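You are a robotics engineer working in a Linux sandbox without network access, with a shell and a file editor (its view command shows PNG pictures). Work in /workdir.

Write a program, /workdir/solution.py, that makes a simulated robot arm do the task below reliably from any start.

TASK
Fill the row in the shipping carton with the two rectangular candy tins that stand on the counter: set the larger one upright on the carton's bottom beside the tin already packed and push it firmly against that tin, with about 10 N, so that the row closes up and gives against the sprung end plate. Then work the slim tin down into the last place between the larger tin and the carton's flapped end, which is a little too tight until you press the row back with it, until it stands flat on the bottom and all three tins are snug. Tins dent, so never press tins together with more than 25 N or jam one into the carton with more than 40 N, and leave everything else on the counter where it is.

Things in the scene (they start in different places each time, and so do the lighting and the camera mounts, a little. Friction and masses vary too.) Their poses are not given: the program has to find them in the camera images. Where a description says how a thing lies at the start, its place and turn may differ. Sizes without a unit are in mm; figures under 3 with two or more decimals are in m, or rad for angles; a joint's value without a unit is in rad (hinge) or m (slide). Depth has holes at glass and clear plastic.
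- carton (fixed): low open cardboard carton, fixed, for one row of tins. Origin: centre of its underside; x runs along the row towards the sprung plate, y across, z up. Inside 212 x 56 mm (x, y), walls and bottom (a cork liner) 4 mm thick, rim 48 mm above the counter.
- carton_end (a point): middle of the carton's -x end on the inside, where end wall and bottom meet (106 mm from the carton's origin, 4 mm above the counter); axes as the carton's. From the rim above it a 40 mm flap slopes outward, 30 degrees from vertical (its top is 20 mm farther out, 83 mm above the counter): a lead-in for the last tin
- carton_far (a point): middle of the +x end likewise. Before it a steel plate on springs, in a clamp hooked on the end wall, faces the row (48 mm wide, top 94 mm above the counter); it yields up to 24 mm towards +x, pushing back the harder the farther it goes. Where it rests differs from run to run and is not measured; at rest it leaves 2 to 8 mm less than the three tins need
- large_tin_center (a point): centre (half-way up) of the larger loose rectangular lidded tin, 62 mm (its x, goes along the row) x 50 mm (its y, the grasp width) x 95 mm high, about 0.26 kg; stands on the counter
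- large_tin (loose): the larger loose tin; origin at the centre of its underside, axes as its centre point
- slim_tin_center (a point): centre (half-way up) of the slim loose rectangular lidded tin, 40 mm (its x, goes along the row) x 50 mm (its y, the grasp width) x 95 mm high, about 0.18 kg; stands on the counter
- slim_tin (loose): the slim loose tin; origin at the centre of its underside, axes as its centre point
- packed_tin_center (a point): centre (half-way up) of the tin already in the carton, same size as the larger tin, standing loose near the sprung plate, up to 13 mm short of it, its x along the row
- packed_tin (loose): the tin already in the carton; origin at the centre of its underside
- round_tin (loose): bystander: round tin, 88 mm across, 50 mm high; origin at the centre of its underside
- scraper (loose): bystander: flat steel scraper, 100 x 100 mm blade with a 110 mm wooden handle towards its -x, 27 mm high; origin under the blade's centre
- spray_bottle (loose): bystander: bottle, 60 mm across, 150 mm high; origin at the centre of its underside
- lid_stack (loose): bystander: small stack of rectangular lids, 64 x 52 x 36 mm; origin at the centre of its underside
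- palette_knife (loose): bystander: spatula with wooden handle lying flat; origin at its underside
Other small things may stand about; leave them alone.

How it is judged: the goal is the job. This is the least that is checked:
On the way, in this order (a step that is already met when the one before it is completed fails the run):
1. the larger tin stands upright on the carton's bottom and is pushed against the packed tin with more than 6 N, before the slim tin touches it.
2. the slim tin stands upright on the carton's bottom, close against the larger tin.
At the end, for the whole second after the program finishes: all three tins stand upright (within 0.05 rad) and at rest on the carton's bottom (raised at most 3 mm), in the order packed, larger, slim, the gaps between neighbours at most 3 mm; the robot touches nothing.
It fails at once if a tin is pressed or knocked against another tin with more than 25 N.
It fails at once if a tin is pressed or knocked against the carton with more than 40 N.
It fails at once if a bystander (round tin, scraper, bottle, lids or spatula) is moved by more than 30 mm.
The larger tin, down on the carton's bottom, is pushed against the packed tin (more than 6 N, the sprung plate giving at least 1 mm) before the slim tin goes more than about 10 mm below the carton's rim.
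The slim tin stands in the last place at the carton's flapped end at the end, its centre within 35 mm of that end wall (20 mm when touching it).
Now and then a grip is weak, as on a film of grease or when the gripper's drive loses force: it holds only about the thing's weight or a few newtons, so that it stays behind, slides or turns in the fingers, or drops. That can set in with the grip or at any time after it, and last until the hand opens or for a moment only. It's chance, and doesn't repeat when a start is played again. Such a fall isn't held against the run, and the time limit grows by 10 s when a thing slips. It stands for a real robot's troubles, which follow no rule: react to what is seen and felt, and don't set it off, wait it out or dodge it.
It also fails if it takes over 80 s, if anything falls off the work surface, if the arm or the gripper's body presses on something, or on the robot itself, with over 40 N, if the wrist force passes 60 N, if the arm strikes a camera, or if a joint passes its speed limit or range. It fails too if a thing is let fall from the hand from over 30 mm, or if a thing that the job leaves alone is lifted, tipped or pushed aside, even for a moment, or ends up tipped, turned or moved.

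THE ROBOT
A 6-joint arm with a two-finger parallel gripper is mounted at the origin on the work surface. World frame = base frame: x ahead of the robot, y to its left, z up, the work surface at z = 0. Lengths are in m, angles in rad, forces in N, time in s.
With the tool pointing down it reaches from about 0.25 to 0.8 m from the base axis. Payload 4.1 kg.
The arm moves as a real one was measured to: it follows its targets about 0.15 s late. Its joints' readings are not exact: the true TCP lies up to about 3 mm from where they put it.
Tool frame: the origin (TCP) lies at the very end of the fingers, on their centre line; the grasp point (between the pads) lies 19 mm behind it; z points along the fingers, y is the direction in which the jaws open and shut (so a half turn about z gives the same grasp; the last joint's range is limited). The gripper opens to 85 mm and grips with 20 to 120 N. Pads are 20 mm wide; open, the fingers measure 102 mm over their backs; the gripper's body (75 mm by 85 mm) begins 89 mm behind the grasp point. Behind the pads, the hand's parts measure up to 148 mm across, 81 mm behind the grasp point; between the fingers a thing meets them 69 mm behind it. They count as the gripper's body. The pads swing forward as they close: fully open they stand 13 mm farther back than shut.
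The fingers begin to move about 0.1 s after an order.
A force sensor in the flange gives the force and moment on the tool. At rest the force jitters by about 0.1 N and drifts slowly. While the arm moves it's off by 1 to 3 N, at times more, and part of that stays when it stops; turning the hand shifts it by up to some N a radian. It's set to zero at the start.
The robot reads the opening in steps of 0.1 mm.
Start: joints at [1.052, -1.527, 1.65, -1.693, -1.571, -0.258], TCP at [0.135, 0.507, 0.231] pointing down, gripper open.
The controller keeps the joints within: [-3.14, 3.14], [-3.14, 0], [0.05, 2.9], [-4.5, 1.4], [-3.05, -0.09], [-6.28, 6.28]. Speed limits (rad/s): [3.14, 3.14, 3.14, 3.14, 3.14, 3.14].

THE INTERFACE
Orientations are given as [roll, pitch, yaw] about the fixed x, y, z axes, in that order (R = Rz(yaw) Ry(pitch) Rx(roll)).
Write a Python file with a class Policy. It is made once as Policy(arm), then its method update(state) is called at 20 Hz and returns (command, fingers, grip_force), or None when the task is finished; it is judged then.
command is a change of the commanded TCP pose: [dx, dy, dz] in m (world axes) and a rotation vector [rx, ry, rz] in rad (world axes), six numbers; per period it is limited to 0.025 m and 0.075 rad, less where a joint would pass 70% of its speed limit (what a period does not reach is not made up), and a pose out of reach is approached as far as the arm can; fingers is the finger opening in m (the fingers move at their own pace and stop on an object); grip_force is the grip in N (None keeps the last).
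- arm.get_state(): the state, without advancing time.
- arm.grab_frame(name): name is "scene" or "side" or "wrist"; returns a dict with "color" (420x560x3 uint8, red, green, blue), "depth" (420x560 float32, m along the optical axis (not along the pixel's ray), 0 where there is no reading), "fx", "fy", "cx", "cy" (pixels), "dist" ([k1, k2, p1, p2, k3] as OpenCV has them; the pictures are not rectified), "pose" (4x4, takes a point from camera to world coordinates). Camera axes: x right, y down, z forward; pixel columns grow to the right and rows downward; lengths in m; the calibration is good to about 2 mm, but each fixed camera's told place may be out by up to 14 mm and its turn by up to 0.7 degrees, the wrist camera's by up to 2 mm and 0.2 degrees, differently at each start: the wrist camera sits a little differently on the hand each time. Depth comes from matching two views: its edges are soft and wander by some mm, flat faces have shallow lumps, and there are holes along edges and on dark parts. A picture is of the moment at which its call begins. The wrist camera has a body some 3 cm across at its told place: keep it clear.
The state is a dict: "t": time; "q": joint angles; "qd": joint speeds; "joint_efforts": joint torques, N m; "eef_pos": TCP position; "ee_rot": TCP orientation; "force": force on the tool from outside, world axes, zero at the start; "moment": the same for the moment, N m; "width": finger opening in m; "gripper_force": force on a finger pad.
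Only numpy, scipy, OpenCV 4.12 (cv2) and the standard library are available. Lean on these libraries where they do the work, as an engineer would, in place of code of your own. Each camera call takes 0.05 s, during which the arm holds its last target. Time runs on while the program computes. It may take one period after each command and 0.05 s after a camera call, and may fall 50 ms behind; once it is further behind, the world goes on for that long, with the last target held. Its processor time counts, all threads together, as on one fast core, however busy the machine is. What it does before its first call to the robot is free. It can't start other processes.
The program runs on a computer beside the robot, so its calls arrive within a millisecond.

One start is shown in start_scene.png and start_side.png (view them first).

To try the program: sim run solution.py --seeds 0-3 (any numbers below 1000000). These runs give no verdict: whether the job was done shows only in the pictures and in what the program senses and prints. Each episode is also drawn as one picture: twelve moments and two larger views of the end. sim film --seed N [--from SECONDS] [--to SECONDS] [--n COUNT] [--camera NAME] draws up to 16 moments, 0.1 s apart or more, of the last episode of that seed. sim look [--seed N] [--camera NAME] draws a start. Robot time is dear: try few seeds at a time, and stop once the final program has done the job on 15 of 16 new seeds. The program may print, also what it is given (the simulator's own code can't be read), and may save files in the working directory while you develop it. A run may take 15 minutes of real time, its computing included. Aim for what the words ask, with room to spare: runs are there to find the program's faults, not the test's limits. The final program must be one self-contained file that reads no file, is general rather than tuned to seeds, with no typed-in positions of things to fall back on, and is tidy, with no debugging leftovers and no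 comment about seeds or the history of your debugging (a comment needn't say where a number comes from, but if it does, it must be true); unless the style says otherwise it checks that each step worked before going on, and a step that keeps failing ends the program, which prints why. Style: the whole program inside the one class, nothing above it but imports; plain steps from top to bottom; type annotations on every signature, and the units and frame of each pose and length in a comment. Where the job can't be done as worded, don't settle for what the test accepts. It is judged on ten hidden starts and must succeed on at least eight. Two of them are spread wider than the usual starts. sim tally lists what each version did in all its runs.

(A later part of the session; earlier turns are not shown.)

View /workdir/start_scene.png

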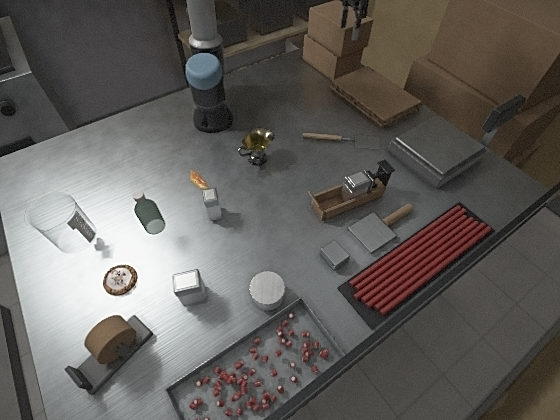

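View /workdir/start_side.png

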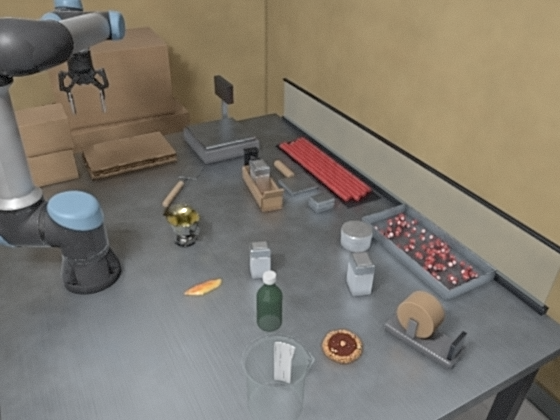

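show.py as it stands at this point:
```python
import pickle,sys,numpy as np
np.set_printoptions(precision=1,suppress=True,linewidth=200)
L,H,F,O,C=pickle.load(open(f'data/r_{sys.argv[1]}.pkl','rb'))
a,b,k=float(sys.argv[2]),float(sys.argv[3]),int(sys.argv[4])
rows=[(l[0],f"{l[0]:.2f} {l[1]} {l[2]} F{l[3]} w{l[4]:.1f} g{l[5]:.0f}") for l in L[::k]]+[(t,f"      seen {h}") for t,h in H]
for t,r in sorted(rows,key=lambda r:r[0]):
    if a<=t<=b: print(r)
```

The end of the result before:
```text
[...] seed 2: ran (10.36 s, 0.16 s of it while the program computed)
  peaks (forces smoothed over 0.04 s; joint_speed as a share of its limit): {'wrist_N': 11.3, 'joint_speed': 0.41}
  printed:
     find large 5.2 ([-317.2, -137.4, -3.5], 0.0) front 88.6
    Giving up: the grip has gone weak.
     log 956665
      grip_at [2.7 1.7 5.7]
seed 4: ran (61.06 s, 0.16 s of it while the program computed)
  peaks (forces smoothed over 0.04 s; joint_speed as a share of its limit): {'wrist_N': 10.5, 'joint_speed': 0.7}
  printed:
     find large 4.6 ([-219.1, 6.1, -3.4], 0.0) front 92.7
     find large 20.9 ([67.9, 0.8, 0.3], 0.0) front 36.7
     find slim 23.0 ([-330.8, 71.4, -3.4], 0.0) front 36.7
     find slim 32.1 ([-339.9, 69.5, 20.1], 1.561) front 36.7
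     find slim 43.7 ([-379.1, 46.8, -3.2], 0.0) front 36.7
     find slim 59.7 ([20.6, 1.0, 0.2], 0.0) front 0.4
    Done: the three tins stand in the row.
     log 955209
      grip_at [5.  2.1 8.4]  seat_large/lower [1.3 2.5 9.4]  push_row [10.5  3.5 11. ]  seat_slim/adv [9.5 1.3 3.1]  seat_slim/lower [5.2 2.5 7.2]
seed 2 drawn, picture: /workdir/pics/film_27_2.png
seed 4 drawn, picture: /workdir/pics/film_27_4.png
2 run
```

```bash
cd /workdir; sim film --seed 4 --from 31 --to 44 --n 12 --camera side; python3 show.py 956665 9.5 10.5 2; python3 show.py 955209 14 16 1;  python3 show.py 955209 33 43 5
```

```text
picture: /workdir/pics/part_0_4.png
14.01 seat_large/lower_to_bottom/feel [53.6 -0.   0.6] F[1.3 2.5 9.4] w47.7 g73
14.06 seat_large/push_row/feel [53.6 -0.1  0.6] F[ 1.4  3.5 11. ] w47.7 g73
14.11 seat_large/push_row/feel [53.6 -0.1  0.6] F[0.8 2.  7.7] w47.7 g73
14.16 seat_large/push_row/feel [53.7 -0.1  0.6] F[-0.7  0.2  4.1] w47.7 g73
14.21 seat_large/push_row/feel [53.9 -0.1  0.7] F[-0.8  0.   3.1] w47.7 g73
14.26 seat_large/push_row/feel [54.4 -0.1  0.7] F[-0.6 -0.1  2.6] w47.7 g73
14.31 seat_large/push_row/feel [54.9 -0.   0.7] F[-0.4  0.1  2.2] w47.7 g73
14.36 seat_large/push_row/feel [55.4 -0.   0.7] F[-0.9  0.3  2.4] w47.7 g73
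      seen [  0.9   1.  -42.5   1.8]
14.46 seat_large/push_row/feel [56.5  0.   0.7] F[-1.1  0.2  2.4] w47.7 g73
14.51 seat_large/push_row/feel [56.9 -0.   0.7] F[-1.2  0.   2.5] w47.7 g73
14.56 seat_large/push_row/feel [57.3 -0.   0.7] F[-1.1 -0.1  2.4] w47.7 g73
14.61 seat_large/push_row/feel [57.8 -0.   0.7] F[-1.2  0.   2.5] w47.7 g73
14.66 seat_large/push_row/feel [58.4 -0.   0.7] F[-1.   0.   2.4] w47.7 g73
14.71 seat_large/push_row/feel [58.9 -0.   0.7] F[-0.8  0.3  2. ] w47.7 g73
14.76 seat_large/push_row/feel [59.5  0.   0.7] F[-1.5  0.2  2.3] w47.7 g73
      seen [  0.7   0.9 -42.5   2.5]
14.86 seat_large/push_row/feel [60.6  0.   0.7] F[-1.   0.3  2.1] w47.7 g73
14.91 seat_large/push_row/feel [61.   0.   0.7] F[-1.4  0.2  1.6] w47.7 g73
14.96 seat_large/push_row/feel [61.5 -0.   0.7] F[-1.5  0.4  2.1] w47.7 g73
15.01 seat_large/push_row/feel [62.  -0.   0.7] F[-1.4  0.3  2.1] w47.7 g73
15.06 seat_large/push_row/feel [62.5 -0.   0.7] F[-1.4  0.5  2. ] w47.7 g73
15.11 seat_large/push_row/feel [63.1 -0.   0.7] F[-1.4  0.4  1.8] w47.7 g73
15.16 seat_large/push_row/feel [63.6 -0.   0.7] F[-2.3  0.2  1.2] w47.7 g73
      seen [  1.1   0.9 -42.5   2. ]
15.26 seat_large/push_row/feel [64.6 -0.   0.7] F[-2.3 -0.   1.7] w47.7 g73
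15.31 seat_large/push_row/feel [65.1 -0.   0.7] F[-2.2 -0.2  1.4] w47.7 g73
15.36 seat_large/push_row/feel [65.5 -0.   0.7] F[-2.3  0.2  1.7] w47.7 g73
15.41 seat_large/push_row/feel [66.  -0.   0.7] F[-2.1  0.4  2.1] w47.7 g73
15.46 seat_large/push_row/feel [66.6  0.   0.7] F[-1.8  0.5  2. ] w47.7 g73
15.51 seat_large/push_row/feel [67.1  0.   0.7] F[-2.1  0.2  1.5] w47.7 g73
15.56 seat_large/push_row/feel [67.7 -0.   0.7] F[-2.4  0.3  1.7] w47.7 g73
15.61 seat_large/push_row/feel [68.3  0.   0.7] F[-1.9  0.2  1.9] w47.7 g73
      seen [  1.2   1.1 -42.5   2.5]
15.71 seat_large/push_row/feel [69.  -0.   0.7] F[-5.9  0.1  0.9] w47.7 g72
15.76 seat_large/push_row/feel [69.4  0.   0.7] F[-5.9 -0.4  1. ] w47.7 g72
15.81 seat_large/push_row/feel [69.8 -0.   0.7] F[-6.3  0.2  1.1] w47.7 g72
15.86 seat_large/push_row [70.2 -0.   0.7] F[-6.5  0.2  1.2] w47.7 g72
15.91 seat_large/push_row [70.3  0.   0.7] F[-5.7 -0.2  0.3] w47.7 g72
15.96 seat_large/push_row [70.3  0.   0.7] F[-4.5 -0.1  1.1] w47.7 g72
33.16 stand_up/grip_at/follow [-404.8   34.5  159.5] F[ 1.  -1.6 -0.1] w58.0 g0
33.41 stand_up/grip_at/follow [-405.    34.1  139.1] F[ 0.6 -1.1 -0. ] w58.0 g0
33.66 stand_up/grip_at/follow [-405.    34.1  101.2] F[ 1.  -1.1  0.8] w58.0 g0
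33.91 stand_up/grip_at/follow [-398.9   37.5   59.7] F[ 0.6 -1.5 -1. ] w58.0 g0
34.16 stand_up/grip_at/follow [-386.7   44.    28.1] F[ 0.4 -0.9 -1. ] w58.0 g0
34.41 stand_up/grip_at/pause [-381.5   46.8   15.3] F[ 0.5 -0.6 -0.7] w58.0 g0
34.66 stand_up/grip_at [-381.2   47.    14.3] F[-0.3 -0.1  0.3] w47.3 g0
34.91 stand_up/grip_at [-381.2   47.    14.3] F[-0.1  0.1  0.3] w42.1 g0
35.16 stand_up/grip_at/pause [-381.4   47.    14.7] F[-0.2 -0.4  3.9] w38.1 g52
35.41 stand_up/follow [-381.4   46.9   14.8] F[-0.7 -0.1  6.4] w37.5 g69
35.66 stand_up/follow [-381.    47.2   21.7] F[ 0.4 -0.2 -2.5] w37.3 g70
35.91 stand_up/follow [-381.3   47.    48. ] F[-0.7 -0.5 -1.4] w37.3 g70
36.16 stand_up/follow [-381.1   47.1   59.8] F[-0.3 -0.1 -3. ] w37.3 g70
36.41 stand_up/follow [-381.1   47.1   85.5] F[ 0.  -0.1 -2.4] w37.3 g70
36.66 stand_up/follow [-381.3   47.   129.3] F[ 0.1  0.5 -2. ] w37.3 g70
36.91 stand_up/follow [-382.6   46.3  159.2] F[-0.5 -0.5 -1.5] w37.3 g70
37.16 stand_up/follow [-384.    45.3  160.9] F[-0.   0.2 -1.2] w37.3 g70
37.41 stand_up/follow [-385.7   44.1  160.5] F[1.3 0.  0.8] w37.3 g70
37.66 stand_up/follow [-387.6   42.9  159.9] F[2.3 0.6 0.8] w37.3 g70
37.91 stand_up/follow [-389.2   41.9  159.7] F[2.1 2.1 0.6] w37.3 g70
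38.16 stand_up/follow [-389.4   41.7  151. ] F[3.4 2.1 1.3] w37.3 g70
38.41 stand_up/follow [-388.6   42.1  108.9] F[2.9 1.2 0.8] w37.3 g70
38.66 stand_up/follow [-388.3   42.2   76.8] F[ 3.2  1.8 -0. ] w37.3 g70
38.91 stand_up/pause [-388.2   42.3   65.1] F[3.3 2.1 0.4] w37.3 g70
39.16 stand_up/follow [-388.2   42.3   64.2] F[ 0.6 -0.2  0.7] w37.3 g70
39.41 stand_up/follow [-388.2   42.3   61.7] F[ 0.  -0.1  1. ] w37.3 g70
39.66 stand_up/follow [-388.2   42.3   57. ] F[ 0.2 -0.3  0.7] w37.3 g70
39.91 stand_up/follow [-388.2   42.3   51.5] F[ 0.3 -0.1  0.8] w37.3 g70
40.16 stand_up/follow [-388.2   42.3   46.9] F[ 0.3 -0.4  0.7] w37.3 g70
40.41 release/pause [-388.2   42.2   44.9] F[0.6 0.1 3.3] w37.3 g71
40.66 release/pause [-388.3   42.2   44.7] F[-0.1 -0.2  2.6] w43.2 g0
40.91 release/follow [-388.    42.4   44.8] F[-0.6 -0.8  2.1] w57.4 g0
41.16 release/follow [-372.    51.1   53.3] F[ 0.1 -0.4  2.2] w57.4 g0
41.41 locate/look_at/follow [-346.    65.2   67.2] F[ 0.3 -0.1  2.6] w57.4 g0
41.66 locate/look_at/follow [-340.8   68.1   80.8] F[ 0.9 -0.2  1.7] w57.4 g0
41.91 locate/look_at/follow [-341.2   67.9  126.3] F[0.3 0.5 2.4] w57.4 g0
42.16 locate/look_at/follow [-351.8   64.8  160.3] F[0.3 0.  1.9] w57.4 g0
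42.41 locate/look_at/follow [-373.2   58.7  166.9] F[ 0.8 -0.1  1.8] w57.4 g0
42.66 locate/look_at/follow [-396.2   52.6  173.5] F[-1.  -0.5  1.9] w57.4 g0
42.91 locate/look_at/follow [-416.3   47.6  179.5] F[-0.7 -0.7  1.7] w57.4 g0
```

View /workdir/pics/part_0_4.png

```bash
cd /workdir; python3 show.py 956665 8 10.5 1; cat solution.py
```

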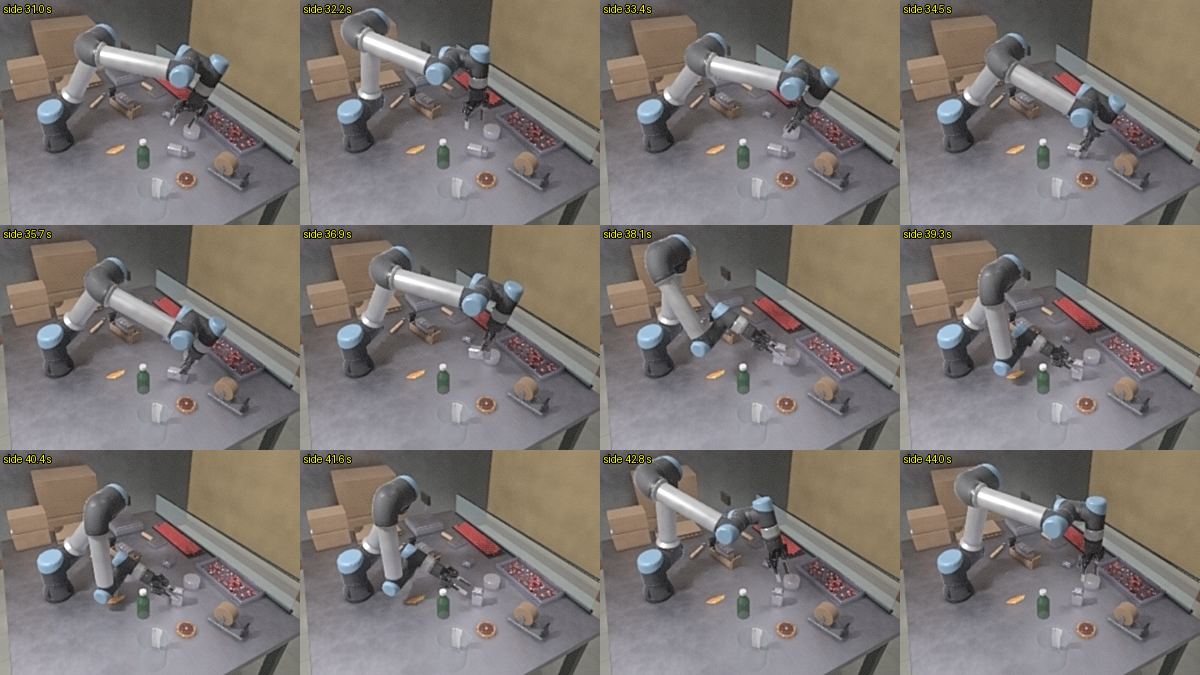

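```text
8.01 grasp/grip_at [-317.2 -137.4   49.2] F[0. 0. 0.] w68.0 g0
8.06 grasp/grip_at [-317.2 -137.4   48.9] F[0.  0.1 0.1] w68.0 g0
8.11 grasp/grip_at [-317.3 -137.4   48.7] F[ 0.2 -0.   0.1] w68.0 g0
8.16 grasp/grip_at [-317.3 -137.4   48.6] F[ 0.3  0.  -0.2] w62.1 g0
8.21 grasp/grip_at [-317.3 -137.5   48.6] F[ 0.1  0.2 -0.2] w57.2 g0
8.26 grasp/grip_at [-317.3 -137.5   48.6] F[ 0.1  0.1 -0.2] w56.1 g0
8.31 grasp/grip_at [-317.3 -137.5   48.6] F[ 0.2  0.2 -0.1] w55.0 g0
8.36 grasp/grip_at [-317.3 -137.5   48.6] F[0.3 0.4 0.1] w54.0 g0
8.41 grasp/grip_at [-317.2 -137.5   48.6] F[ 0.3 -0.1  0.5] w53.1 g0
8.46 grasp/grip_at [-317.2 -137.5   48.6] F[ 0.4 -0.1 -0. ] w52.0 g0
8.51 grasp/grip_at [-317.2 -137.5   48.6] F[ 0.1  0.1 -0.1] w51.1 g0
8.56 grasp/grip_at [-317.3 -137.5   48.6] F[0.2 0.2 0.7] w50.0 g1
8.61 grasp/grip_at [-317.3 -137.6   48.8] F[ 0.1 -0.   1.2] w49.4 g19
8.66 grasp/grip_at/pause [-317.3 -137.6   48.8] F[0.3 0.1 1.9] w49.4 g21
8.71 grasp/grip_at/pause [-317.4 -137.8   49.1] F[-0.   0.3  4. ] w48.1 g58
8.76 grasp/grip_at/pause [-317.4 -137.8   49.2] F[0.1 0.5 5.7] w47.7 g73
8.81 grasp/grip_at/pause [-317.4 -137.8   49.2] F[-0.8 -0.1  5. ] w47.7 g72
8.86 grasp/grip_at/pause [-317.4 -137.8   49.2] F[0.2 0.5 5.4] w47.7 g72
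8.91 grasp/grip_at/pause [-317.3 -137.6   48.9] F[ 1.1 -0.1  2.1] w49.1 g27
8.96 follow [-318.8 -136.1   -3.5] F[0.7 0.2 1.5] w49.1 g26
      seen [ -1.8   1.2 -42.7   0. ]
9.06  [-318.8 -136.1   -3.5] F[0.6 0.  2. ] w49.3 g23
from collections.abc import Callable, Generator
from typing import Any

import cv2
import numpy as np
from numpy.typing import ArrayLike
from scipy import ndimage
from scipy.spatial.transform import Rotation, Slerp


class Policy:
    """Packs the larger and then the slim tin into the carton's sprung row.

    Units are m, rad, N and s. A pose is a 4x4 matrix. The frames are:
      world:  the robot's base, z up, the counter at z = 0.
      tool:   origin at the TCP, z along the fingers, y across the jaws.
      carton: origin where the flapped end wall meets the bottom, inside;
              x along the row towards the sprung plate, z up.
      tin:    origin at the centre of the underside, x along the row, z to the lid.
    Each step is a generator that yields one motion command per control period.
    """

    class StepFailed(Exception):
        """A step's check found that it did not work."""

    Step = Generator[np.ndarray, None, Any]
    Face = tuple[np.ndarray, np.ndarray]  # a rectangle's pose (m, z its normal) and its x and y sides (m)

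    PERIOD = 0.05  # s
    LAG = 0.15  # s by which the arm follows its commands
    ATTEMPTS = 5  # per tin

    # Tins: m, tin frame.
    LENGTH = {"large": 0.062, "slim": 0.040}  # along x
    WIDTH = 0.050  # along y
    HEIGHT = 0.095  # along z
    EDGE_LOSS = 0.003  # how much smaller a face looks for its rounded edges
    SEAM = 0.022  # the lid's lower edge, above the tin's centre
    GRASP_Z = 0.052  # the TCP above the underside

    # Carton: m, carton frame.
    BOTTOM = 0.004  # thickness of the bottom, so the counter is at z = -BOTTOM
    RIM_Y = 0.031  # middle of each side rim
    RIM_Z = 0.044
    FLAP_SLOPE = np.tan(np.radians(30))  # m outward per m of height
    HOVER_Z = 0.105  # a carried tin's underside, clear of the row
    PLACE_BEGINS = {"large": 0.040, "slim": 0.0}  # x of each tin's near face in the finished row
    MOST_SHORTFALL = 0.008  # by which the last place can be too tight

    # Hand.
    TRAVEL_Z = 0.165  # m, world: TCP height that clears everything on the counter
    LOOK_Z = 0.19  # m, world: TCP height for a wrist picture
    MID_REACH = 0.525  # m from the base axis
    LOOK_AHEAD = 0.05  # m, tool x: where the wrist camera has a clear view
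    TURN_SPEED = 0.85  # rad/s, mean
    JAWS_OPEN = 0.085  # m
    GRIP_LIGHT, GRIP_FIRM = 20.0, 70.0  # N
    DOWNWARD = np.diag([1.0, -1.0, -1.0, 1.0])  # the tool's axes in a held tin's frame

    # Forces: N.
    PUSH = 10.0  # closes the row
    DRAG = 1.0  # allowance for the pushed tin's own friction
    ROW_LIMIT = 20.0  # most that is put on the row
    TOUCH = 4.0  # counts as contact
    FREE_LIMIT = 8.0  # most that a tin may meet where its way should be free
    COLLISION = 25.0  # stops a fast move; turning the hand alone shifts the reading by some N

    # Height maps: m, world; square and centred on the robot's base.
    MAP_CELL = 0.004
    MAP_RADIUS = 0.9
    BARE = 0.012  # lower than this is bare counter

    def __init__(self, arm: Any) -> None:
        self.arm = arm
        self.state: dict = {}
        self.rays: dict[str, np.ndarray] = {}  # per camera: pixel rays at unit depth
        self.target = np.eye(4)  # commanded tool pose: m, world
        self.mount = np.eye(4)  # wrist camera pose: m, tool
        self.carton = np.eye(4)  # carton pose: m, world
        self.places: dict[str, np.ndarray] = {}  # last known tin positions: m, world
        self.obstacles = np.zeros((0, 0))  # height map: m, world
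        self.name = ""  # of the tin being packed
        self.held: np.ndarray | None = None  # pose of the held tin: m, tool
        self.pitch_zero: dict[str, float] = {}  # rad, tool: each lid as first seen in the hand, standing level
        self.grip_trusted = False
        self.row_pushed = False
        self.row_front = 0.0  # near face of the row of tins: m, carton x
        self.force_zero = np.zeros(3)  # N, world
        self.jaws = self.JAWS_OPEN  # commanded opening: m
        self.grip = self.GRIP_LIGHT  # commanded grip: N
        self.next_glance = 0.0  # s: when the held tin is next looked at
        self.steps = self.job()

    def update(self, state: dict) -> tuple[np.ndarray, float, float] | None:
        self.state = state
        try:
            return next(self.steps), self.jaws, self.grip
        except StopIteration:
            print("Done: the three tins stand in the row.")
        except self.StepFailed as failure:
            print(f"Giving up: {failure}.")
        return None

    # ------------------------------------------------------------------ the job

    def job(self) -> Step:
        self.target = self.tool_pose()
        self.mount = np.linalg.inv(self.target) @ self.arm.grab_frame("wrist")["pose"]
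        self.survey()
        yield from self.measure_carton()
        yield from self.pack("large", self.seat_large)
        yield from self.pack("slim", self.seat_slim)
        self.check_row()

    def survey(self) -> None:
        """Finds the carton and the loose tins roughly, with the fixed cameras."""
        carton = None  # pose: m, world
        for camera in ("scene", "side") * 2:
            points = self.levelled_cloud(camera)  # m, world
            heights = self.height_map(points, 0.025)  # m, world
            lids = self.rough_lids(points)
            if carton is None:
                carton = self.match_carton(heights, lids)
                if carton is None:
                    continue
                self.carton, self.obstacles = carton, heights
            loose = [lid for lid in lids if not self.is_over_carton(lid[0][:3, 3])]
            for name in self.LENGTH:
                lid = self.match_face(loose, self.LENGTH[name], self.WIDTH, 0.009)
                if lid is not None:
                    self.places.setdefault(name, lid[:3, 3])
            if len(self.places) == len(self.LENGTH):
                return
        raise self.StepFailed(f"the fixed cameras do not show {'the carton' if carton is None else 'both tins'}")

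    def measure_carton(self) -> Step:
        """Measures the carton closely, with the wrist camera."""
        for x in (0.06, 0.04, 0.08):  # m, carton
            points = yield from self.look_at((self.carton @ [x, 0, 0, 1])[:3], self.LOOK_Z)
            carton = self.fit_carton(points)
            if carton is not None:
                self.carton = carton
                if self.measure_row_front(points):
                    return
        raise self.StepFailed("the wrist camera does not show the carton with its packed tin")

    def pack(self, name: str, seat: Callable[[], Step]) -> Step:
        """Takes a tin, seats it, lets go and looks at the result; if need be, again from where it is."""
        self.name = name
        tin = yield from self.locate()  # pose: m, world
        for _ in range(self.ATTEMPTS):
            try:
                if self.is_lying(tin):
                    yield from self.stand_up(tin)
                else:
                    yield from self.grasp(tin)
                    yield from seat()
            except self.StepFailed as failure:
                print(f"At {self.state['t']:.1f} s, {name} tin: {failure}.")
                yield from self.set_down()
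            yield from self.release()
            tin = yield from self.locate()
            if self.row_pushed and self.is_in_place(tin):
                return
        raise self.StepFailed(f"the {name} tin is not in its place after {self.ATTEMPTS} attempts")

    def locate(self) -> Step:
        """Looks for the tin at its last known place, then more widely; returns its pose (m, world)."""
        for back in (0.05, 0.12, 0.0):  # m, along carton -x: the hand hides that side
            tin = self.find_tin((yield from self.look_at(self.places[self.name], self.LOOK_Z)))
            if tin is not None:
                self.places[self.name] = self.centre_of(tin)
                self.erase_obstacle(tin)
                return tin
            behind = self.places[self.name] - back * self.carton[:3, 0]  # m, world
            tin = self.find_tin((yield from self.look_at(behind, self.LOOK_Z + 0.09)))
            if tin is not None:
                self.places[self.name] = self.centre_of(tin)
        raise self.StepFailed(f"the wrist camera does not show the {self.name} tin")

    def grasp(self, tin: np.ndarray) -> Step:
        """Grips the tin (pose: m, world) across its width and measures how it sits in the hand."""
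        yield from self.grip_at(tin @ self.pose([0, 0, self.GRASP_Z]) @ self.DOWNWARD, self.WIDTH)
        self.held, self.grip_trusted = self.find_held_tin(), True
        if self.held is None:
            raise self.StepFailed("it does not show between the fingers")

    def seat_large(self) -> Step:
        """Sets the larger tin on the bottom beside the packed one and pushes the row back."""
        half = self.LENGTH["large"] / 2  # m
        if self.is_in_carton():
            x, y, z = self.held_position()  # m, carton
            yield from self.advance([max(x - 0.003, half + 0.003), y, z + 0.003], 0.015, self.ROW_LIMIT)
            yield from self.steady()
        else:
            x = self.row_front - 0.008 - half  # m, carton
            yield from self.lift()
            yield from self.carry(self.carton @ self.pose([x, 0, self.HOVER_Z]))
            yield from self.advance([x, 0, self.RIM_Z + 0.005], 0.09, self.FREE_LIMIT)
            yield from self.advance([x, 0, self.RIM_Z - 0.004], 0.012, self.FREE_LIMIT)
        yield from self.lower_to_bottom(self.FREE_LIMIT)
        yield from self.push_row()

    def push_row(self) -> Step:
        """Slides the held tin along the bottom against the row until the push is felt, then eases off."""
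        x, y, z = self.held_position()  # m, carton
        farthest = self.LENGTH["large"] / 2 + self.LENGTH["slim"] + 0.02  # m, carton x
        yield from self.feel([farthest, y, z], 0.012, lambda force: -force[0] > 0.6 * self.PUSH)
        pressed = 0.0  # s
        deadline = self.state["t"] + 8.0  # s
        while pressed < 0.5:
            shortfall = self.PUSH + self.DRAG + self.force()[0]  # N
            pressed += self.PERIOD * (shortfall < 1.0)
            if self.held_position()[0] > farthest or self.state["t"] > deadline:
                raise self.StepFailed("the row does not push back")
            yield from self.nudge([np.clip(0.002 * shortfall, -0.008, 0.008) * self.PERIOD, 0, 0])
        self.check_hold()
        self.row_pushed = True
        yield from self.ease_off(0.02)

    def seat_slim(self) -> Step:
        """Dips the slim tin in over the flap, presses the row back with it and slides it down."""
        half = self.LENGTH["slim"] / 2  # m
        if not self.is_in_carton():
            front = min(self.row_front, self.LENGTH["slim"] - self.MOST_SHORTFALL)  # m, carton x
            outside = front - 0.002 - half  # m, carton x: clear of the larger tin, even if it springs back
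            inside = half + 0.004  # m, carton x: clear of the end wall, though arm and grip give
            dip = self.RIM_Z + 0.002 + (inside - outside) / self.FLAP_SLOPE  # m, carton z: clear of the flap
            yield from self.lift()
            yield from self.carry(self.carton @ self.pose([outside - 0.002, 0, self.HOVER_Z]))
            yield from self.advance([outside - 0.002, 0, self.HEIGHT - 0.003], 0.015, self.FREE_LIMIT)
            yield from self.advance([outside, 0, dip], 0.05, self.FREE_LIMIT)
            yield from self.advance([inside, 0, self.RIM_Z + 0.002], 0.02, self.ROW_LIMIT)
            yield from self.advance([inside, 0, self.RIM_Z - 0.004], 0.012, self.ROW_LIMIT)
            yield from self.advance([half + 0.002, 0, self.RIM_Z - 0.015], 0.03, self.ROW_LIMIT)
        yield from self.lower_to_bottom(self.ROW_LIMIT)
        yield from self.ease_off(0.003)

    def check_row(self) -> None:
        """Checks that the lids form one level, unbroken row from the flapped end to the packed tin."""
        packed_begins = sum(self.LENGTH.values())  # m, carton x
        for _ in range(3):
            lids = self.row_lids(self.cloud("wrist"))  # m, carton x
            if lids.size and lids[0] < 0.015 and lids[-1] > packed_begins + 0.02 and np.diff(lids).max() < 0.004:
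                return
        raise self.StepFailed("the finished row does not look level and closed")

    # ------------------------------------------------------------ handling a tin

    def grip_at(self, grasp: np.ndarray, width: float) -> Step:
        """Moves in along the fingers to a tool pose (m, world) and closes on a width (m), gently at first."""
        before = grasp @ self.pose([0, 0, -0.065])  # m, world
        self.jaws = width + 0.018
        yield from self.follow([self.raised(before)], 0.25)
        self.tare()
        yield from self.follow([before, grasp], 0.12, self.COLLISION)
        yield from self.pause(0.2)
        self.tare()
        for opening in np.arange(width + 0.008, width - 0.005, -0.001):  # m
            self.jaws = float(opening)
            across = self.target[:3, 1]  # the hand centres itself on a tin that cannot move
            yield from self.shift(across * self.give((self.state["force"] - self.force_zero) @ across))
        self.jaws, self.grip = width - 0.02, self.GRIP_FIRM
        yield from self.pause(0.3)
        if abs(self.state["width"] - width) > 0.006:
            raise self.StepFailed("the fingers did not close on it squarely")

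    def lift(self) -> Step:
< truncated lines 291-624 >
...points[(smear < spacing) & (np.hypot(x, y) < self.MAP_RADIUS) & (abs(points[..., 2]) < 0.2)]
        heights = np.full((round(2 * self.MAP_RADIUS / self.MAP_CELL),) * 2, np.nan, np.float32)
        np.fmax.at(heights, self.cells(solid), solid[:, 2])
        return heights

    def rough_lids(self, points: np.ndarray) -> list[Face]:
        """The patches of a fixed camera's points (m, world) that lie level at a lid's height."""
        band = abs(points[..., 2] - self.HEIGHT - self.BOTTOM / 2) < 0.009
        band &= np.hypot(points[..., 0], points[..., 1]) < self.MAP_RADIUS
        labels, _ = ndimage.label(ndimage.binary_opening(band, np.ones((3, 3))))
        lids = []
        for label, box in enumerate(ndimage.find_objects(labels), 1):
            patch = points[box][labels[box] == label]
            if len(patch) > 40:
                lids.append(self.fit_rectangle(patch, self.fit_plane(patch)[1]))
        return [lid for lid in lids if lid[0][2, 2] > np.cos(0.25)]

    def match_carton(self, heights: np.ndarray, lids: list[Face]) -> np.ndarray | None:
        """The carton's pose (m, world): its shape, tried around each lid, on a height map."""
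        # Points on the carton's upper surfaces and on the counter beside it: m, carton.
        parts = [
            [(x, y, self.RIM_Z) for x in np.arange(0, 0.2, 0.01) for y in (-self.RIM_Y, self.RIM_Y)],
            [(x, y, self.RIM_Z - x / self.FLAP_SLOPE) for x in (-0.005, -0.013) for y in (-0.02, 0, 0.02)],
            [(x, y, self.HEIGHT) for x in (0.105, 0.12, 0.135) for y in (-0.015, 0, 0.015)],
            [(x, y, 0.0) for x in (0.03, 0.05, 0.07) for y in (-0.015, 0, 0.015)],
            [(x, y, -self.BOTTOM) for x in np.arange(0, 0.2, 0.04) for y in (-0.048, 0.048)],
        ]
        weights = np.concatenate([np.full(len(part), share / len(part))
                                  for part, share in zip(parts, (0.45, 0.25, 0.1, 0.1, 0.1))])
        model = np.concatenate(parts)
        # Where the packed tin's lid may be: m, carton.
        anchors = np.array([(x, y, 0) for x in np.arange(0.104, 0.16, 0.004) for y in (-0.004, 0, 0.004)])
        turns = Rotation.from_euler("z", np.arange(0, 360, 2)[:, None], degrees=True).as_matrix()
        offsets = (model - anchors[:, None]) @ turns.transpose(0, 2, 1)[:, None]  # m, world axes
        best_score, best = 0.45, None
        for lid, _ in lids:
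            scores = (abs(heights[self.cells(offsets + lid[:3, 3])] - model[:, 2] - self.BOTTOM) < 0.01) @ weights
            turn, anchor = np.unravel_index(scores.argmax(), scores.shape)
            if scores[turn, anchor] > best_score:
                origin = lid[:3, 3] - turns[turn] @ anchors[anchor]  # m, world
                best_score, best = scores[turn, anchor], self.pose([*origin[:2], self.BOTTOM], turns[turn])
        return best

    def fit_carton(self, points: np.ndarray) -> np.ndarray | None:
        """The carton's pose (m, world), refined on its bottom, rims and flap in the wrist's points."""
        carton = self.carton
        points = points[np.linalg.norm(points - (carton @ [0.06, 0, 0.04, 1])[:3], axis=-1) < 0.13]
        for slack in (0.025, 0.012, 0.007, 0.007):  # m
            x, y, z = self.into(carton, points).T  # m, carton
            bottom = (abs(x - 0.04) < 0.02) & (abs(y) < 0.012) & (abs(z) < 0.01)
            rims = (x > slack) & (x < 0.17) & (abs(abs(y) - self.RIM_Y) < slack) & (abs(z - self.RIM_Z) < slack / 3.5)
            flap_error = x + (z - self.RIM_Z) * self.FLAP_SLOPE
            flap = (abs(flap_error) < 1.5 * slack) & (abs(y) < 0.02) & (abs(z - self.RIM_Z - 0.017) < 0.011)
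            if min(bottom.sum(), flap.sum(), (rims & (y > 0)).sum(), (rims & (y < 0)).sum()) < 60:
                return None
            design = np.c_[x[rims], np.ones(rims.sum()), np.sign(y[rims])]
            slope, middle, half_width = np.linalg.lstsq(design, y[rims], rcond=None)[0]
            carton = carton @ self.pose([np.median(flap_error[flap]), middle, np.median(z[bottom])],
                                        self.about("z", slope))
        return carton if abs(half_width - self.RIM_Y) < 0.002 and abs(middle) < 0.001 else None

    def row_lids(self, points: np.ndarray) -> np.ndarray:
        """The sorted places (m, carton x) of those of the wrist's points (m, world) that lie on the row's lids."""
        x, y, z = np.moveaxis(self.into(self.carton, points), -1, 0)  # m, carton
        lids = ((abs(x - 0.08) < 0.1) & (abs(y) < 0.015) & (abs(z - self.HEIGHT) < 0.004)).astype(np.uint8)
        return np.sort(x[cv2.morphologyEx(lids, cv2.MORPH_OPEN, np.ones((9, 9), np.uint8)) > 0])

    def measure_row_front(self, points: np.ndarray) -> bool:
        """Notes where the row begins, from the wrist's points (m, world); returns whether they show it."""
        lids = self.row_lids(points)  # m, carton x
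        if lids.size > 1000:
            self.row_front = float(lids[10]) - self.EDGE_LOSS / 4
        return lids.size > 1000

    def find_tin(self, points: np.ndarray) -> np.ndarray | None:
        """The tin's pose (m, world) in the wrist's points (m, world), from its lid or else from a side."""
        if self.is_over_carton(self.places[self.name], 0.05):
            self.measure_row_front(points)
        length = self.LENGTH[self.name]  # m
        in_row = self.row_front < self.PLACE_BEGINS[self.name] + 0.022
        others_begin = self.row_front + (length if in_row else -0.002)  # m, carton x
        x, y, z = np.moveaxis(self.into(self.carton, points), -1, 0)  # m, carton
        others = (x > others_begin) & (x < 0.25) & (abs(y) < 0.04) & (z < self.HEIGHT + 0.004)
        nearby = np.linalg.norm(points[..., :2] - self.places[self.name][:2], axis=-1) < 0.25
        faces = self.flat_faces(points, (z > 0.02) & nearby & ~others)
        lids = [face for face in faces if (face[0] @ [0, 0, -self.HEIGHT, 1])[2] > -0.008]
        lid = self.match_face(lids, length, self.WIDTH, 0.007)  # pose: m, world
        if lid is None:
            return self.find_fallen_tin(points, faces)
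        if lid[:3, 0] @ self.carton[:3, 0] < 0:
            lid = self.turned(lid, "z", np.pi)
        if lid[2, 2] > np.cos(0.035):
            lid[:3, :3] = self.about("z", self.heading(lid))
        return lid @ self.pose([0, 0, -self.HEIGHT])

    def find_fallen_tin(self, points: np.ndarray, faces: list[Face]) -> np.ndarray | None:
        """The pose (m, world) of the tin lying on a side, from the wrist's points and faces (m, world)."""
        length = self.LENGTH[self.name]  # m
        for width, thickness, roll in ((self.WIDTH, length, 0.0), (length, self.WIDTH, np.pi / 2)):
            high_enough = [face for face in faces if face[0][2, 3] > thickness - 0.006]
            side = self.match_face(high_enough, self.HEIGHT, width, 0.006)  # pose: m, world
            if side is None:
                continue
            x, y, z = np.moveaxis(self.into(side, points), -1, 0)  # m, side
            strip = (abs(y) < 0.014) & (abs(z) < 0.005)
            # The lid's skirt stands proud of the seam below it.
            steps = [z[strip & (abs(end * x - self.SEAM - 0.009) < 0.004)].mean()
                     - z[strip & (abs(end * x - self.SEAM) < 0.002)].mean() for end in (1, -1)]  # m
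            if steps[0] < steps[1]:
                side = self.turned(side, "z", np.pi)
            underside = side @ self.pose([-self.HEIGHT / 2, 0, -thickness / 2], self.about("y", np.pi / 2))
            return self.turned(underside, "z", roll)
        return None

    def find_held_tin(self) -> np.ndarray | None:
        """The held tin's pose (m, tool), from its lid in a new wrist picture."""
        points = self.cloud("wrist", self.DOWNWARD @ self.mount)  # m, tool turned z up
        x, y, z = np.moveaxis(points, -1, 0)
        length = self.LENGTH[self.name]  # m
        region = (abs(x) < 0.07) & (abs(y) < 0.028) & (abs(z - 0.035) < 0.04)
        faces = self.flat_faces(points, region)
        for face, sides in faces:
            extent = abs(face[0, :2]) @ sides + self.EDGE_LOSS  # m, along x
            if extent > length + 0.003:  # the neighbour's lid runs on from this one: cut it off
                faces = self.flat_faces(points, region & (x < face[0, 3] - extent / 2 + length))
                break
        between_pads = [face for face in faces if abs(face[0][0, 3]) < 0.022]
        lid = self.match_face(between_pads, length, self.WIDTH, 0.009)
        if lid is None:
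            return None
        pitch = np.arctan2(lid[0, 2], lid[2, 2])  # rad; the pads allow no other turn
        pitch -= self.pitch_zero.setdefault(self.name, np.clip(pitch, -0.02, 0.02))
        lid[:3, :3] = self.about("y", pitch)
        return self.DOWNWARD @ lid @ self.pose([0, 0, -self.HEIGHT])

    def flat_faces(self, points: np.ndarray, region: np.ndarray) -> list[Face]:
        """The flat faces that look towards +z in a region of the wrist's point image (m, its frame)."""
        x, y, width, height = cv2.boundingRect(region.astype(np.uint8))
        if min(width, height) < 20:
            return []
        points, region = points[y:y + height, x:x + width], region[y:y + height, x:x + width]
        smooth = cv2.blur(np.nan_to_num(points), (5, 5))
        normals = np.cross(cv2.Sobel(smooth, -1, 1, 0, ksize=5), cv2.Sobel(smooth, -1, 0, 1, ksize=5))
        upward = region & (abs(normals[..., 2]) > 0.68 * np.linalg.norm(normals, axis=-1))
        count, cores = cv2.connectedComponents(cv2.erode(upward.astype(np.uint8), np.ones((5, 5), np.uint8)))
        faces = []
        for label in np.flatnonzero(np.bincount(cores.ravel(), minlength=count)[1:] > 300) + 1:
            core = cores == label
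            on_plane = core
            for tolerance in (0.006, 0.004, 0.003):  # m
                if not (core & on_plane).any():
                    break
                centre, normal = self.fit_plane(points[core & on_plane])
                on_plane = region & (abs((points - centre) @ normal) < tolerance)
            face = cv2.morphologyEx(on_plane.astype(np.uint8), cv2.MORPH_OPEN, np.ones((9, 9), np.uint8))
            face &= cv2.dilate(core.astype(np.uint8), np.ones((19, 19), np.uint8))
            if face.sum() > 500:
                inset = cv2.distanceTransform(np.pad(face, 1), cv2.DIST_L2, 3)[1:-1, 1:-1]  # pixels
                normal = self.fit_plane(points[inset > 0.3 * inset.max()])[1]  # clear of the rounded edges
                faces.append(self.fit_rectangle(points[face > 0], normal))
        return faces

    @staticmethod
    def fit_plane(points: np.ndarray) -> tuple[np.ndarray, np.ndarray]:
        """The centre (m, the points' frame) and the upward unit normal of a patch of points."""
        centre = points.mean(axis=0)
        normal = np.linalg.eigh((points - centre).T @ (points - centre))[1][:, 0]
        return centre, normal if normal[2] > 0 else -normal

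    def fit_rectangle(self, points: np.ndarray, normal: np.ndarray) -> Face:
        """The rectangle that best fits a flat patch of points (m, the points' frame)."""
        plane = self.pose(points.mean(axis=0), Rotation.align_vectors([normal], [[0, 0, 1]])[0].as_matrix())
        middle, _, degrees = cv2.minAreaRect(self.into(plane, points)[:, :2].astype(np.float32))
        pose = plane @ self.pose([*middle, 0], self.about("z", np.radians(degrees)))
        spread = np.cov(self.into(pose, points)[:, :2].T)  # sizes from it do not mind ragged edges
        sides = np.sqrt(12 * np.linalg.eigvalsh(spread))
        return pose, sides if spread[0, 0] < spread[1, 1] else sides[::-1]

    def match_face(self, faces: list[Face], length: float, width: float, tolerance: float) -> np.ndarray | None:
        """The pose (m, the faces' frame) of the face nearest in size to length (its x) by width (m)."""
        best = None
        for pose, sides in faces:
            for turn, size in ((0.0, sides), (np.pi / 2, sides[::-1])):
                error = np.linalg.norm(size + self.EDGE_LOSS - (length, width))  # m
                if error < tolerance:
                    tolerance, best = error, pose @ self.pose([0, 0, 0], self.about("z", turn))
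        return best

    # ----------------------------------------------------------------- geometry

    def tool_pose(self) -> np.ndarray:
        """The measured tool pose: m, world."""
        return self.pose(self.state["eef_pos"], Rotation.from_euler("xyz", self.state["ee_rot"]).as_matrix())

    def is_over_carton(self, position: np.ndarray, margin: float = 0.0) -> bool:
        """Whether a position (m, world) is within a margin (m) of the carton's outline."""
        x, y, _ = self.into(self.carton, position)  # m, carton
        return -0.025 - margin < x < 0.245 + margin and abs(y) < 0.035 + margin

    def cells(self, points: np.ndarray) -> tuple[np.ndarray, np.ndarray]:
        """The height map's indices under points (m, world)."""
        inside = np.clip(points[..., :2] + self.MAP_RADIUS, 0, 2 * self.MAP_RADIUS - self.MAP_CELL)
        index = (inside / self.MAP_CELL).astype(int)
        return index[..., 0], index[..., 1]

    def centre_of(self, tin: np.ndarray) -> np.ndarray:
        """The centre (m, world) of a tin (pose: m, world)."""
        return (tin @ [0, 0, self.HEIGHT / 2, 1])[:3]

    def raised(self, tool: np.ndarray) -> np.ndarray:
        """A tool pose (m, world), brought up to the travel height if it is lower."""
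        return self.pose([0, 0, max(self.TRAVEL_Z - tool[2, 3], 0)]) @ tool

    def turned(self, pose: np.ndarray, axis: str, angle: float) -> np.ndarray:
        """A pose (m, any frame) turned by an angle (rad) about one of its own axes."""
        return pose @ self.pose([0, 0, 0], self.about(axis, angle))

    @staticmethod
    def is_lying(tin: np.ndarray) -> bool:
        """Whether a tin (pose: m, world) is nearer to lying than to standing."""
        return tin[2, 2] < np.cos(np.pi / 4)

    @staticmethod
    def heading(pose: np.ndarray) -> float:
        """The yaw (rad, world) of a pose (m, world), taken from its y axis so that pitch does not matter."""
        return np.arctan2(-pose[0, 1], pose[1, 1])

    @staticmethod
    def pose(position: ArrayLike, rotation: np.ndarray | None = None) -> np.ndarray:
        """A pose from a position (m) and a rotation matrix, both in one frame."""
        pose = np.eye(4)
        pose[:3, 3] = position
        if rotation is not None:
            pose[:3, :3] = rotation
        return pose

    @staticmethod
    def about(axis: str, angle: float) -> np.ndarray:
        """The rotation matrix for an angle (rad) about an axis."""
        return Rotation.from_euler(axis, angle).as_matrix()

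    @staticmethod
    def into(frame: np.ndarray, points: np.ndarray) -> np.ndarray:
        """Points (m) re-expressed in a frame whose pose is given in the points' own frame."""
        return (points - frame[:3, 3].astype(points.dtype)) @ frame[:3, :3].astype(points.dtype)
```

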